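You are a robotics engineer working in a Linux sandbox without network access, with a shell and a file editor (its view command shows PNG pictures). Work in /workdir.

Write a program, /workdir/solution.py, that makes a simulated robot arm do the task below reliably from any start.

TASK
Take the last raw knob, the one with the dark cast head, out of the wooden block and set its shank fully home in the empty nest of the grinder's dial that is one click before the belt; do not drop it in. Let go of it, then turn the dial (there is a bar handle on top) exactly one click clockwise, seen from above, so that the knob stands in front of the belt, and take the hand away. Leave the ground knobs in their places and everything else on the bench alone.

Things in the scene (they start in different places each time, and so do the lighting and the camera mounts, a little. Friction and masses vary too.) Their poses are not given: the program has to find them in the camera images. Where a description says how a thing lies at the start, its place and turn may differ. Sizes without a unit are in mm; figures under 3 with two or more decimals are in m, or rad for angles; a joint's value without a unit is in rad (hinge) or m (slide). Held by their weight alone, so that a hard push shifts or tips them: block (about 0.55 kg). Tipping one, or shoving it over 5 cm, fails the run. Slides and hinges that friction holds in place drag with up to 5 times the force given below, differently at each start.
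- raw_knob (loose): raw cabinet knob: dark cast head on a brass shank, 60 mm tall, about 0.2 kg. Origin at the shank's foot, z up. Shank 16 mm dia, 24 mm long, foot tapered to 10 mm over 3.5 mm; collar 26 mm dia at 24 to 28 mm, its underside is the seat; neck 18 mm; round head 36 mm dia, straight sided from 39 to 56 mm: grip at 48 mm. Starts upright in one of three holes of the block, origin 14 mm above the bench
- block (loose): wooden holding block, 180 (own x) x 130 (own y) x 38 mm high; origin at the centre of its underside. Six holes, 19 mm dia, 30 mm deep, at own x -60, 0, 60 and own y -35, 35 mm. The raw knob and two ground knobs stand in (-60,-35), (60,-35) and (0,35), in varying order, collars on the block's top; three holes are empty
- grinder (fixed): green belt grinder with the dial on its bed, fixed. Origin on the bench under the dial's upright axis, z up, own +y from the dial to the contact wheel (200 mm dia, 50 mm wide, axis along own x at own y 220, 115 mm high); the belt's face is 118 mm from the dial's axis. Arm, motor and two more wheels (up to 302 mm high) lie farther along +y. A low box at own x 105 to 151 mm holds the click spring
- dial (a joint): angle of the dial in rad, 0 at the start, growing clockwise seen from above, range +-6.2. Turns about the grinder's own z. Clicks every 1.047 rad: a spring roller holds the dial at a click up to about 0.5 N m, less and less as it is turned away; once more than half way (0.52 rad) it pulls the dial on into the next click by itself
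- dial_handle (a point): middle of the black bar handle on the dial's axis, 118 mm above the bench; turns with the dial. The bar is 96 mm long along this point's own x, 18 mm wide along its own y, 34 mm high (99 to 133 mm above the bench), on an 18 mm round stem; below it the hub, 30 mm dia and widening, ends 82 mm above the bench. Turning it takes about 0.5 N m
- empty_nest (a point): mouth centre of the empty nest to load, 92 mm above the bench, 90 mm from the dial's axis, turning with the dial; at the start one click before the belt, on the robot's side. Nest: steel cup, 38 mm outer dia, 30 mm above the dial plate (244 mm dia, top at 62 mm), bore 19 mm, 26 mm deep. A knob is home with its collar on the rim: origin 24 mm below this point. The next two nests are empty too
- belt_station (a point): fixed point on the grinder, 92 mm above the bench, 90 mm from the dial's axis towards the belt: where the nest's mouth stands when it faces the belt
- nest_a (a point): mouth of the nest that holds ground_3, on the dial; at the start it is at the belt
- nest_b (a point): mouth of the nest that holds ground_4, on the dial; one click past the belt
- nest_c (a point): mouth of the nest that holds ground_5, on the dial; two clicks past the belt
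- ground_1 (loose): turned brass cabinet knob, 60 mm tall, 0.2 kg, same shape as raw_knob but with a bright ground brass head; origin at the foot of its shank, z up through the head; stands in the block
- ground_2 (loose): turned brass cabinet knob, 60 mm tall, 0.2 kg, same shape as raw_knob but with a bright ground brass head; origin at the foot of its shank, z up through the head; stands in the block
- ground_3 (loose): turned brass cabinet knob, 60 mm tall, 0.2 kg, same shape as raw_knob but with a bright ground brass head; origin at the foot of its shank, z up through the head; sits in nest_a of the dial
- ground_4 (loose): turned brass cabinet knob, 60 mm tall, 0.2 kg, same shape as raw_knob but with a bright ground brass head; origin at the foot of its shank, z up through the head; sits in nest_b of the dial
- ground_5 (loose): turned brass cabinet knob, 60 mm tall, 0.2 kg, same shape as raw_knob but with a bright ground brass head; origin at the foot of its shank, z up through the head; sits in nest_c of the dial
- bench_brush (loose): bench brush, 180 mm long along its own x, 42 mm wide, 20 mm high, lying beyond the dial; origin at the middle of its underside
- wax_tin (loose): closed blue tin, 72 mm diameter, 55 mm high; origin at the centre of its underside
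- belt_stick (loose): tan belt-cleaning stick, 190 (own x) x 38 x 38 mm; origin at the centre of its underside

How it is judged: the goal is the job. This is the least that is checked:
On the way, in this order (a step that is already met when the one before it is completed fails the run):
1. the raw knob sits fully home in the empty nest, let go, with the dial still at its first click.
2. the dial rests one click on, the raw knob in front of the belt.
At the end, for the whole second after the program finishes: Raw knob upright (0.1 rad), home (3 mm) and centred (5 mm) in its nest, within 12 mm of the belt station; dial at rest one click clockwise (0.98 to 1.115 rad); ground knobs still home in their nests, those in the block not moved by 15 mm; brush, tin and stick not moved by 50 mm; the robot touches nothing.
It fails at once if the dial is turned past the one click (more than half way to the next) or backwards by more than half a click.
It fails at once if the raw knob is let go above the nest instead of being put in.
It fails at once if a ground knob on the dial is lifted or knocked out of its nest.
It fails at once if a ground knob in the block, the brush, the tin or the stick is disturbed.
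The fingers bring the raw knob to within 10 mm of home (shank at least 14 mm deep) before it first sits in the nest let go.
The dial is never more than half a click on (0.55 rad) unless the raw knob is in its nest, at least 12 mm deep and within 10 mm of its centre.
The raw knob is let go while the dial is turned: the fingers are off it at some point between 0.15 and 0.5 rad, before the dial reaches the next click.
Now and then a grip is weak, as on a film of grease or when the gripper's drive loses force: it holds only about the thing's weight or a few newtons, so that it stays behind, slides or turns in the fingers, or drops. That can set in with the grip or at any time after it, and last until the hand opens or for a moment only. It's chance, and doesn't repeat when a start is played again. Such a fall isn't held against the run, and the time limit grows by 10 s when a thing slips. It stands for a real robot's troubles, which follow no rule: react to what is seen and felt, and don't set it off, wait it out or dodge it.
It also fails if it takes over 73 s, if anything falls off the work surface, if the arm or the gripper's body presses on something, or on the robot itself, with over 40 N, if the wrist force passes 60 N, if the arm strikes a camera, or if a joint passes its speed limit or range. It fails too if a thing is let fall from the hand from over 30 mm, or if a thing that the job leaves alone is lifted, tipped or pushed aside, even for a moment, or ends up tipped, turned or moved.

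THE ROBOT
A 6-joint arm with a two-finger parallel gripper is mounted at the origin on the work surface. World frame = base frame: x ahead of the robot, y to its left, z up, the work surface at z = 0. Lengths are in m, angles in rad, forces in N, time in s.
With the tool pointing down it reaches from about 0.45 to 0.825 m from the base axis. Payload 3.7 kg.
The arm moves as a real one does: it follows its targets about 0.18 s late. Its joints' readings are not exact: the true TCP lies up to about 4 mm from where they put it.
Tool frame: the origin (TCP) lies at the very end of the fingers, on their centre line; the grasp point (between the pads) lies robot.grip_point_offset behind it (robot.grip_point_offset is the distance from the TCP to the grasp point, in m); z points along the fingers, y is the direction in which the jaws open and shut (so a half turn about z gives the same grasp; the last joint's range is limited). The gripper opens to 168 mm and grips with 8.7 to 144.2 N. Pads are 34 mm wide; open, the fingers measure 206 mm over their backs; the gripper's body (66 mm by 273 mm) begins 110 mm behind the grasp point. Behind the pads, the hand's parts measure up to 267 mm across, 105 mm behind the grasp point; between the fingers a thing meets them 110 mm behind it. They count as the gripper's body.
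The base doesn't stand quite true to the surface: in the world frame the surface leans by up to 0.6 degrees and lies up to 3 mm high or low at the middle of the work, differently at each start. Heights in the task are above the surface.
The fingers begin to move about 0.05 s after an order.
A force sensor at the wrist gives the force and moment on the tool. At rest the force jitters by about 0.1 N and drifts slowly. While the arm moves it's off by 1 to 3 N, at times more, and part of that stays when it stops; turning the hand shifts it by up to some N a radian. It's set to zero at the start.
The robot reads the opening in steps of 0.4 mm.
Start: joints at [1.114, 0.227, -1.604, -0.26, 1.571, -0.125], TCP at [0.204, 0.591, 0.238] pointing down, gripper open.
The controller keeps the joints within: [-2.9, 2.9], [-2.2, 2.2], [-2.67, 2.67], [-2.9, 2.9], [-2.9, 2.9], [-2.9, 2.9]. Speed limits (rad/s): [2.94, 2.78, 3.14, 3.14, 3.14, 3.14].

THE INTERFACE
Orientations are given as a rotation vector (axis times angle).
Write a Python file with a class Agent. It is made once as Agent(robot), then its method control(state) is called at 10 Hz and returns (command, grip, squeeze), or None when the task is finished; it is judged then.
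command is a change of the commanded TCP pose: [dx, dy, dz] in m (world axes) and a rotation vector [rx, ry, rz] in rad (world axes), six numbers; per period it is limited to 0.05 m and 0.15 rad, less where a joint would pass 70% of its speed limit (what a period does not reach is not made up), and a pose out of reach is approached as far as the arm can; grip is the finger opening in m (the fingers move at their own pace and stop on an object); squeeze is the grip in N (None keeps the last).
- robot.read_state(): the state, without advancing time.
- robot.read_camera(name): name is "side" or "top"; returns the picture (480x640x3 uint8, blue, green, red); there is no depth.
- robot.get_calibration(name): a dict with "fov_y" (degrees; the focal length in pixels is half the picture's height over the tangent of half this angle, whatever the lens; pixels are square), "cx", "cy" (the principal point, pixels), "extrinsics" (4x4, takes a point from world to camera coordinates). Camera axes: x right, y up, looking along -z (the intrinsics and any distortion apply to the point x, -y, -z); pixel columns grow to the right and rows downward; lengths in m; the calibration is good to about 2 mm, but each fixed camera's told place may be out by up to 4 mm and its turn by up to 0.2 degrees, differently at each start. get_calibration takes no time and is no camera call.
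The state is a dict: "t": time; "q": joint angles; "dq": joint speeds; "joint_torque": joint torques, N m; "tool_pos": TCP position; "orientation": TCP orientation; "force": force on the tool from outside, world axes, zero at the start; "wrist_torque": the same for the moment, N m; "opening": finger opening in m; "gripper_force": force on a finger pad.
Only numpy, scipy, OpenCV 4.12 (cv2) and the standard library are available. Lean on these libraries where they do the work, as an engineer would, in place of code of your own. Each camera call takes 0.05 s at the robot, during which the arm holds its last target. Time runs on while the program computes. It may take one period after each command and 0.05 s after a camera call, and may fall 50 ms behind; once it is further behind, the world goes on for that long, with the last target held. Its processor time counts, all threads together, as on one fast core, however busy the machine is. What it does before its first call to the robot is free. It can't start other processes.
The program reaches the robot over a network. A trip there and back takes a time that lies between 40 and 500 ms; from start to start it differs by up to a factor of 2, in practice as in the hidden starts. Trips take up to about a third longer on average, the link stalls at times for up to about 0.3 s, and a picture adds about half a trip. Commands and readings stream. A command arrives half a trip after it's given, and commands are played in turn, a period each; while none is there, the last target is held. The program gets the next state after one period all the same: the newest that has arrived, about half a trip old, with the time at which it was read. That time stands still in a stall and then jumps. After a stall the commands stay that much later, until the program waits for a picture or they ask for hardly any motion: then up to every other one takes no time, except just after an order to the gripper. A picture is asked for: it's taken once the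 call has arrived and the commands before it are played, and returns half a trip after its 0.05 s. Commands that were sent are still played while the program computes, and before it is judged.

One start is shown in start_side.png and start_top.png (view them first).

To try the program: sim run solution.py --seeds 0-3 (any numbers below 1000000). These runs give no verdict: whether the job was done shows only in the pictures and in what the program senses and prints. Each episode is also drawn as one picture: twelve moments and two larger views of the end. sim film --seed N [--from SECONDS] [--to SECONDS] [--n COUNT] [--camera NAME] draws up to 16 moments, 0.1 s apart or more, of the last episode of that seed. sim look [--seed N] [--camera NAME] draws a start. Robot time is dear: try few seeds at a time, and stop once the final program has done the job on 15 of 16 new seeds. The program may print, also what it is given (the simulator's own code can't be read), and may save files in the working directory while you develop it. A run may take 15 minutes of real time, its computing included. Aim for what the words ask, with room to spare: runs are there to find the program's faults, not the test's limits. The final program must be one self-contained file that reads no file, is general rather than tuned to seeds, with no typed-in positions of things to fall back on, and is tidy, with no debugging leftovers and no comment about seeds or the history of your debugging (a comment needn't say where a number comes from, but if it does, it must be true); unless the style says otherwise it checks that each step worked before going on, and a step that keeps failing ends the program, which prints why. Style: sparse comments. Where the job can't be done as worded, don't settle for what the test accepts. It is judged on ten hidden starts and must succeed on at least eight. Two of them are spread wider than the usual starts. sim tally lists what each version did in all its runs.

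View /workdir/start_side.png

View /workdir/start_top.png

```bash
cd /workdir; ls -la; sim --help; sim run --help; sim look --help; nproc; python3 -c "import scipy,cv2,numpy;print(scipy.__version__,cv2.__version__,numpy.__version__)"
```

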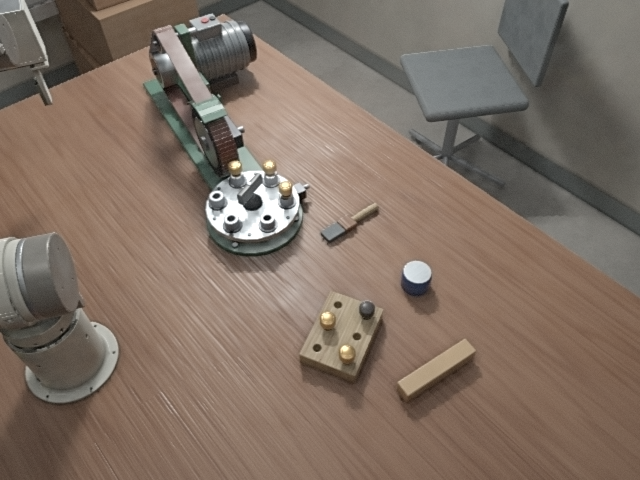

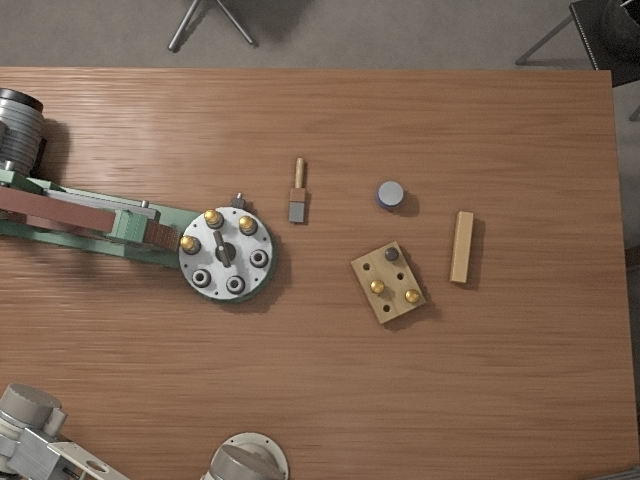

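```text
total 828
drwxr-xr-x  3 agent agent   4096 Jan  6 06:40 .
drwxr-xr-x 23 root  root    4096 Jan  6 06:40 ..
drwxr-xr-x  2 agent agent   4096 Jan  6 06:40 pics
-rw-r--r--  1 agent agent 431425 Jan  1  1970 start_side.png
-rw-r--r--  1 agent agent 399003 Jan  1  1970 start_top.png
usage: sim [-h] {run,look,film,tally} ...

positional arguments:
  {run,look,film,tally}

options:
  -h, --help            show this help message and exit
usage: sim run [-h] [--seeds SEEDS] [--film] program

positional arguments:
  program

options:
  -h, --help     show this help message and exit
  --seeds SEEDS
  --film
usage: sim look [-h] [--seed SEED] [--camera CAMERA]

options:
  -h, --help       show this help message and exit
  --seed SEED
  --camera CAMERA
4
1.16.1 4.12.0 2.3.5
```

```bash
cd /workdir; mkdir -p d; cat > probe.py <<'E'
import numpy as np, cv2, pickle, time, os
class Agent:
    def __init__(s, robot):
        s.r=robot
        print([a for a in dir(robot) if not a.startswith('_')], robot.grip_point_offset)
        st=robot.read_state(); print(st)
        d={'st':st}
        for n in ('side','top'):
            d[n]=[robot.read_camera(n) for i in range(2)]; d[n+'_c']=robot.get_calibration(n); print(d[n+'_c'], robot.read_state()['t'])
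        k=len(os.listdir('/workdir/d'))
        pickle.dump(d,open('/workdir/d/p%d_%d.pkl'%(k,os.getpid()),'wb'))
    def control(s,st): return None
E
sim run probe.py --seeds 0-1; ls d pics; time sim look --seed 2; sim tally
```

```text
seed 0: ran (1.92 s)
  peaks (forces smoothed over 0.04 s; joint_speed as a share of its limit): {'wrist_N': 0.04, 'joint_speed': 0.0}
  printed:
    ['IKError', 'get_calibration', 'grip_point_offset', 'read_camera', 'read_state'] 0.0115
    {'t': 0.0, 'q': array([ 1.11389877,  0.22723411, -1.60495382, -0.25953182,  1.57080287,
           -0.12510638]), 'dq': array([ 0.00074429, -0.00036578, -0.00131554,  0.00014549, -0.00081455,
            0.00019097]), 'joint_torque': array([-4.81226948e-02, -4.49904194e+01,  3.36129142e+01, -8.80375269e+00,
           -2.44104283e-02,  1.12208335e-02]), 'tool_pos': array([0.20335942, 0.59048514, 0.2375816 ]), 'orientation': array([ 2.55706761,  1.82359404, -0.0025757 ]), 'force': array([0., 0., 0.]), 'wrist_torque': array([-5.36676866e-05, -7.55121496e-04,  4.56780846e-04]), 'gripper_force': 0.0, 'opening': 0.167926}
    {'fov_y': 46.25526317702716, 'cx': 325.31417645427376, 'cy': 242.5396177518864, 'extrinsics': array([[ 0.74139839, -0.67106231,  0.00194936, -0.57183851],
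           [ 0.51588011,  0.57180408,  0.63789326, -0.26061842],
           [-0.42918078, -0.4719274 ,  0.77012232, -1.2186575 ],
           [ 0.        ,  0.        ,  0.        ,  1.        ]])} 0.2417
    {'fov_y': 41.26955983444775, 'cx': 321.70399773215706, 'cy': 231.60321357435612, 'extrinsics': array([[-0.00588648, -0.99997144, -0.00474043, -0.18737233],
           [ 0.98595281, -0.00659513,  0.16689388, -0.604967  ],
           [-0.16692038, -0.00369142,  0.98596347, -1.61805088],
           [ 0.        ,  0.        ,  0.        ,  1.        ]])} 0.5917
seed 1: ran (1.88 s)
  peaks (forces smoothed over 0.04 s; joint_speed as a share of its limit): {'wrist_N': 0.02, 'joint_speed': 0.0}
  printed:
    ['IKError', 'get_calibration', 'grip_point_offset', 'read_camera', 'read_state'] 0.0115
    {'t': 0.0, 'q': array([ 1.11390515,  0.22723189, -1.60495841, -0.25953005,  1.57080935,
           -0.12509855]), 'dq': array([-0.00034069,  0.00040421, -0.00142439,  0.00015606,  0.00166233,
            0.001026  ]), 'joint_torque': array([-3.51564335e-01, -4.46748838e+01,  3.37121796e+01, -8.82856760e+00,
           -1.06966268e-02,  2.60549742e-02]), 'tool_pos': array([0.20335285, 0.59048534, 0.23758007]), 'orientation': array([ 2.55707196,  1.82359435, -0.00258624]), 'force': array([0., 0., 0.]), 'wrist_torque': array([0.00875229, 0.00583452, 0.00329796]), 'gripper_force': 0.0, 'opening': 0.167926}
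    {'fov_y': 46.25526317702716, 'cx': 325.31417645427376, 'cy': 242.5396177518864, 'extrinsics': array([[ 0.72252841, -0.69097373, -0.02253908, -0.55127231],
           [ 0.55075413,  0.55558715,  0.62289069, -0.28722878],
           [-0.41787867, -0.46246971,  0.78198413, -1.22642293],
           [ 0.        ,  0.        ,  0.        ,  1.        ]])} 0.2583
    {'fov_y': 41.26955983444775, 'cx': 321.70399773215706, 'cy': 231.60321357435612, 'extrinsics': array([[-1.99975973e-02, -9.99793928e-01, -3.49252874e-03,
            -1.64616780e-01],
           [ 9.86182621e-01, -2.02996846e-02,  1.64413382e-01,
            -6.05675938e-01],
           [-1.64450398e-01, -1.56398547e-04,  9.86385342e-01,
            -1.64087286e+00],
           [ 0.00000000e+00,  0.00000000e+00,  0.00000000e+00,
             1.00000000e+00]])} 0.5583
2 run
d:
p0_872.pkl
p1_871.pkl

pics:
picture: /workdir/pics/look_1.png
version 1, probe.py: 2 runs, on seeds 0-1; peak wrist force 0 N, highest fall 0 mm, largest shift of a thing to be left alone 0 mm
The program as it stands hasn't run.

real	0m4.061s
user	0m0.039s
sys	0m0.016s
```

```bash
cd /workdir; cat > v.py <<'E'
import pickle,cv2,numpy as np,glob
fs=sorted(glob.glob('d/p*.pkl'))
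for k,f in enumerate(fs):
    d=pickle.load(open(f,'rb'))
    cv2.imwrite(f'pics/p{k}.png',np.hstack([d['side'][0],d['top'][0]]))
    for n in('side','top'):
        E=d[n+'_c']['extrinsics']; print(np.linalg.inv(E)[:3,3], np.std(d[n][0].astype(float)-d[n][1])/1.414)
a=cv2.imread('start_side.png');b=cv2.imread('start_top.png')
z=lambda i,x,y:cv2.resize(i[y:y+130,x:x+130],None,fx=5,fy=5,interpolation=cv2.INTER_CUBIC)
cv2.imwrite('pics/z.png',np.vstack([np.hstack([z(a,190,135),z(b,160,185)]),np.hstack([z(a,280,270),z(b,325,215)])]))
E
python3 v.py; ls pics
```

View /workdir/pics/z.png

View /workdir/pics/look_1.png

View /workdir/pics/p0.png

View /workdir/pics/p1.png

```text
[ 0.03538364 -0.80983446  1.1058768 ] 1.7790655849621717
[ 0.32528028 -0.19732972  1.69541613] 2.1468144523889023
[ 0.04400635 -0.78851751  1.12553024] 1.7404386936425364
[ 0.32417295 -0.17713452  1.71753924] 2.130926918790896
look_1.png
p0.png
p1.png
z.png
```

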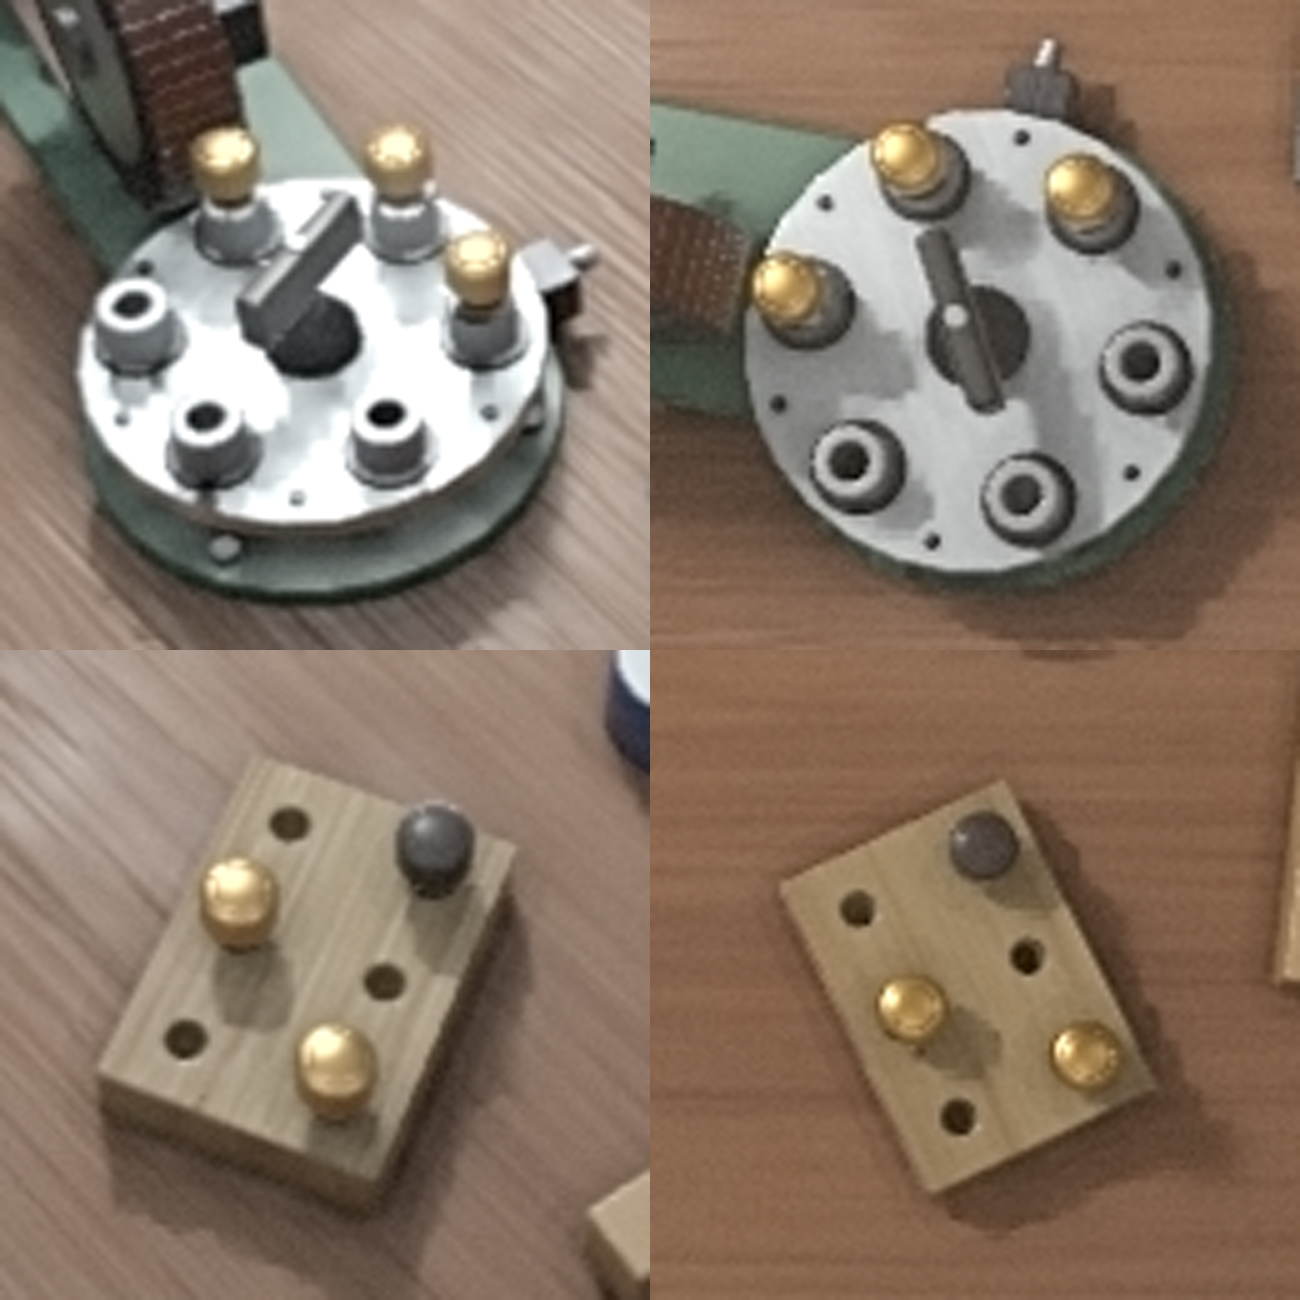

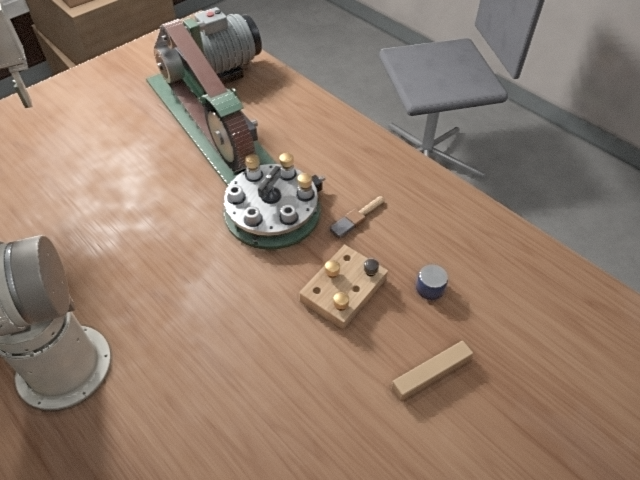

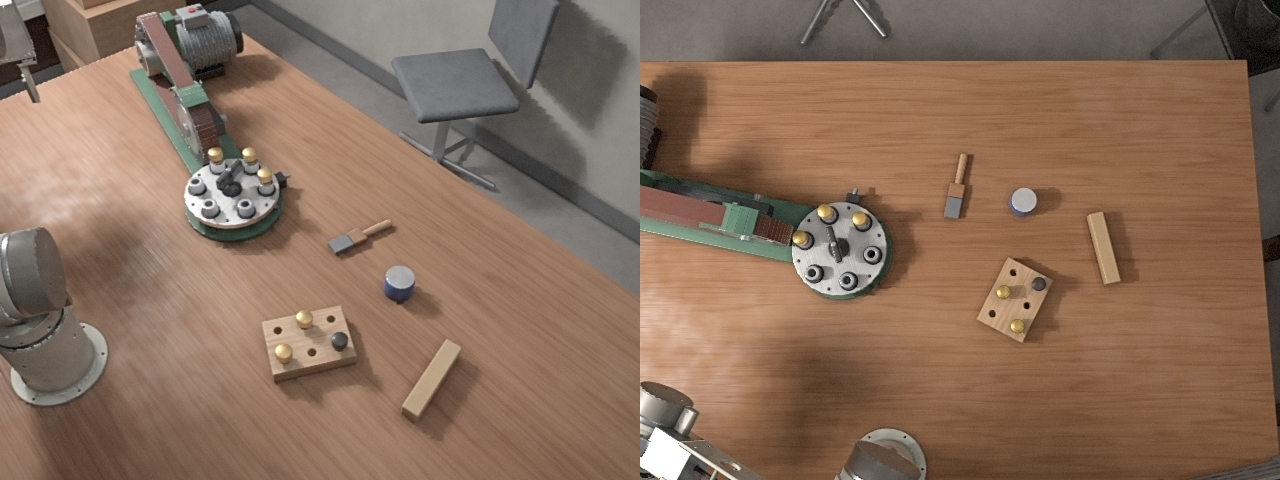

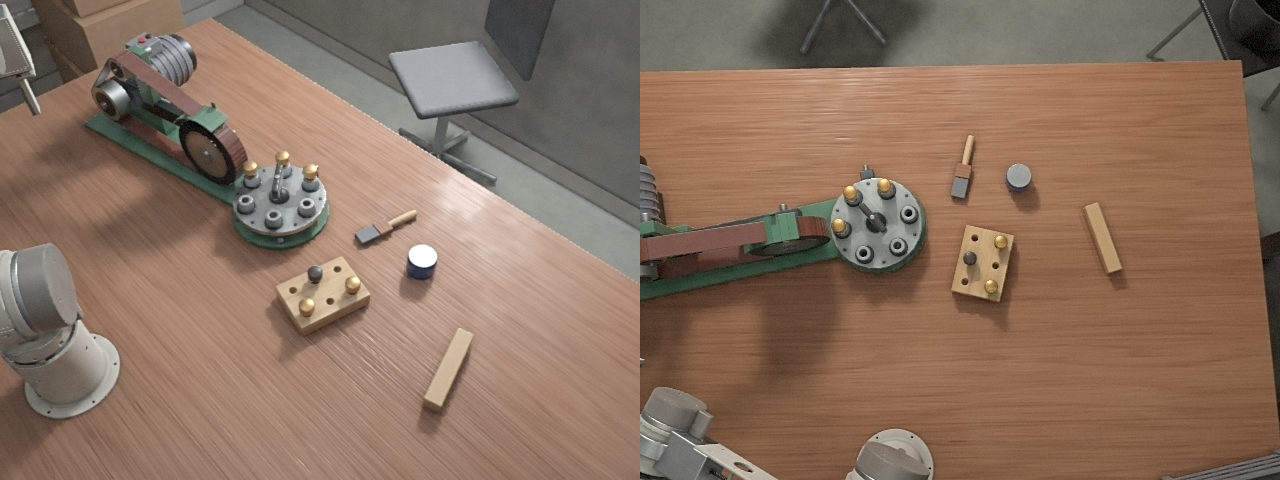

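```bash
cd /workdir; cat > vis.py <<'E'
import cv2
import numpy as np
from scipy.ndimage import map_coordinates
from scipy.optimize import least_squares
from scipy.spatial.transform import Rotation

cv2.setNumThreads(1)

CLICK = np.pi / 3
UP = np.array([0.0, 0.0, 1.0])
NEST_RADIUS, NEST_TOP, BORE = 0.090, 0.092, 0.0095
PLATE_RADIUS, PLATE_TOP = 0.122, 0.062
BLOCK_HALF, BLOCK_TOP = (0.090, 0.065), 0.038
BLOCK_KNOBS = np.array([[-0.06, -0.035], [0.06, -0.035], [0.0, 0.035]])
BLOCK_HOLES = -BLOCK_KNOBS
SHANK, GRIP_HEIGHT, HEAD_RADIUS = 0.024, 0.048, 0.018
HEAD_PROFILE = [(0.035, 0.013), (0.039, 0.018), (0.056, 0.018), (0.060, 0.013)]


class Failure(Exception):
    pass


def heading(angle):
    return np.array([np.cos(angle), np.sin(angle), 0.0])


def spin(angle):
    return Rotation.from_rotvec(UP * angle).as_matrix()


def nest_offset(clicks):
    """Mouth of the nest so many clicks past the belt, in the grinder's frame."""
    return NEST_RADIUS * heading(np.pi / 2 - clicks * CLICK) + NEST_TOP * UP


class Camera:
    def __init__(self, calibration):
        self.focal = 240 / np.tan(np.radians(calibration["fov_y"]) / 2)
        self.centre = np.array([calibration["cx"], calibration["cy"]])
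        extrinsics = np.asarray(calibration["extrinsics"])
        self.turn = np.diag([1.0, -1.0, -1.0]) @ extrinsics[:3, :3]
        self.place = -extrinsics[:3, :3].T @ extrinsics[:3, 3]

    def corrected(self, error):
        other = copy.copy(self)
        other.place = self.place + error[:3]
        other.turn = Rotation.from_rotvec(error[3:]).as_matrix() @ self.turn
        return other

    def project(self, points):
        p = (points - self.place) @ self.turn.T
        return self.centre + self.focal * p[..., :2] / p[..., 2:]


def sample(image, pixels):
    shape = pixels.shape[:-1]
    grid = pixels.reshape(-1, shape[-1], 2).astype(np.float32)
    values = cv2.remap(image, grid, None, cv2.INTER_CUBIC, borderMode=cv2.BORDER_REPLICATE)
    return values.reshape(shape + image.shape[2:])


def brightness(image):
    return np.log(np.maximum(image.mean(axis=-1), 0) + 12)


def yellowness(image):
    return (image[..., 1] - image[..., 0]) / (image.mean(axis=-1) + 20)


class PlanView:
    """A picture resampled on level planes over the reach of the arm."""

    STEP = 0.0025

    def __init__(self, camera, image):
        self.camera, self.image = camera, image
        self.xy = np.stack(np.meshgrid(np.arange(0.2, 1.0, self.STEP), np.arange(-0.75, 0.65, self.STEP),
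                                       indexing="ij"), axis=-1)

    def at(self, height):
        return sample(self.image, self.camera.project(np.dstack([self.xy, np.full(self.xy.shape[:2], height)])))

    def spots(self, values, radius):
        r = np.hypot(*np.mgrid[-14:15, -14:15]) * self.STEP
        disc, ring = r < 0.8 * radius, (r > radius + 0.002) & (r < radius + 0.008)
        return cv2.filter2D(values, -1, disc / disc.sum() - ring / ring.sum())

    def holes(self, height):
        return np.tanh(self.spots(-brightness(self.at(height)), BORE) / 0.6)

    def brass_heads(self, seat):
        return np.tanh(self.spots(yellowness(self.at(seat + 0.026)), HEAD_RADIUS) / 0.25)

    def dark_heads(self, seat):
        return np.tanh(self.spots(-yellowness(self.at(seat + 0.026)), HEAD_RADIUS) / 0.25)

    def match(self, pattern, allowed=True):
        """Best (x, y, yaw) and mean response of a list of (response map, own position)."""
        pad, (rows, cols) = 40, self.xy.shape[:2]
        padded = [np.pad(response, pad) for response, _ in pattern]
        best_score, best = -np.inf, None
        for yaw in np.radians(np.arange(-180, 180, 2)):
            total = np.zeros((rows, cols), np.float32)
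            for response, (_, own) in zip(padded, pattern):
                i, j = pad + np.rint(spin(yaw)[:2, :2] @ own[:2] / self.STEP).astype(int)
                total += response[i:i + rows, j:j + cols]
            total *= allowed
            k = np.unravel_index(total.argmax(), total.shape)
            if total[k] > best_score:
                best_score, best = total[k], np.array([*self.xy[k], yaw])
        return best, best_score / len(pattern)

    def value(self, response, point):
        i, j = np.rint((point[:2] - self.xy[0, 0]) / self.STEP).astype(int)
        return response[i, j]


def circle(centre, radius, count):
    normals = np.array([heading(a) for a in np.linspace(0, 2 * np.pi, count, endpoint=False)])
    return centre + radius * normals, normals


def dial_edges():
    parts = [circle(nest_offset(k), BORE, 20) for k in (-1, -2, -3)]
    parts.append(circle(PLATE_TOP * UP, PLATE_RADIUS, 60))
    return [np.vstack(p) for p in zip(*parts)]


def block_edges():
    parts = [circle(np.array([*hole, BLOCK_TOP]), BORE, 20) for hole in BLOCK_HOLES]
    return [np.vstack(p) for p in zip(*parts)]


def head_outline(camera, foot):
    """Points and normals of an upright knob's head where the camera sees its outline."""
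    profile = [(z, r) for z, r in HEAD_PROFILE]
    points = np.vstack([circle(foot + z * UP, r, 36)[0] for z, r in profile])
    sight = foot - camera.place
    across = np.linalg.svd(sight[None])[2][1:]
    normals = circle(0, 1, 28)[1][:, :2] @ across
    return points[(normals @ points.T).argmax(axis=1)], normals


def find_edges(camera, image, points, normals, reach):
    """Strongest colour step near each model point: its pixel, the search direction and a weight."""
    pixels = camera.project(points)
    tangents = np.cross(normals, UP)
    along = camera.project(points + 1e-3 * tangents) - pixels
    out = camera.project(points + 1e-3 * normals) - pixels
    return pixels, along, out
E
cat > t.py <<'E'
import copy,vis,pickle,glob,time,numpy as np,cv2
from vis import *
for f in sorted(glob.glob('d/p*.pkl')):
    d=pickle.load(open(f,'rb')); t=time.process_time()
    cam=Camera(d['top_c']); im=np.mean(d['top'],0).astype(np.float32)
    v=PlanView(cam,im)
    h,b=v.holes(NEST_TOP),v.brass_heads(NEST_TOP)
    dial,s=v.match([(h,nest_offset(k)) for k in(-1,-2,-3)]+[(b,nest_offset(k)) for k in (0,1,2)])
    h,b,k=v.holes(BLOCK_TOP),v.brass_heads(BLOCK_TOP),v.dark_heads(BLOCK_TOP)
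    blk,s2=v.match([(h,p) for p in BLOCK_HOLES]+[(np.maximum(b,k),p) for p in BLOCK_KNOBS],np.linalg.norm(v.xy-dial[:2],axis=-1)>0.17)
    print(dial,s,blk,s2,time.process_time()-t,[v.value(k,blk[:2]+spin(blk[2])[:2,:2]@p) for p in BLOCK_KNOBS])
    rows=[]
    for n in('side','top'):
        cam=Camera(d[n+'_c']); im=np.mean(d[n],0).astype(np.uint8);row=[]
        for pose,(P,N),feet in((dial,dial_edges(),[nest_offset(k)-SHANK*UP for k in(0,1,2)]),(blk,block_edges(),[np.r_[p,.014] for p in BLOCK_KNOBS])):
            o=np.r_[pose[:2],0];W=o+P@spin(pose[2]).T
            W=np.vstack([W]+[head_outline(cam,o+spin(pose[2])@ft)[0] for ft in feet])
            c=(cam.project(o+.06*UP)-55).astype(int)
            z=cv2.resize(im[c[1]:c[1]+110,c[0]:c[0]+110],None,fx=6,fy=6,interpolation=cv2.INTER_CUBIC)
            for p in (cam.project(W)-c+.5)*6-.5: cv2.circle(z,tuple(np.rint(p).astype(int).tolist()),1,(0,0,255),-1)
            row.append(z)
        rows.append(np.hstack(row))
    cv2.imwrite('pics/o_'+f[2:4]+'.png',np.vstack(rows))
E
python3 t.py
```

View /workdir/pics/o_p1.png

```text
[ 0.56        0.1275     -0.20943951] 0.8192787 [ 0.4275     -0.3275     -0.48869219] 0.71759415 0.5426158620000001 [np.float32(-0.49547797), np.float32(0.3857626), np.float32(-0.5006928)]
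[0.63       0.05       0.20943951] 0.83629555 [ 0.52      -0.23      -0.2443461] 0.6792136 0.5376125410000001 [np.float32(-0.40603754), np.float32(-0.3980214), np.float32(0.44704473)]
```

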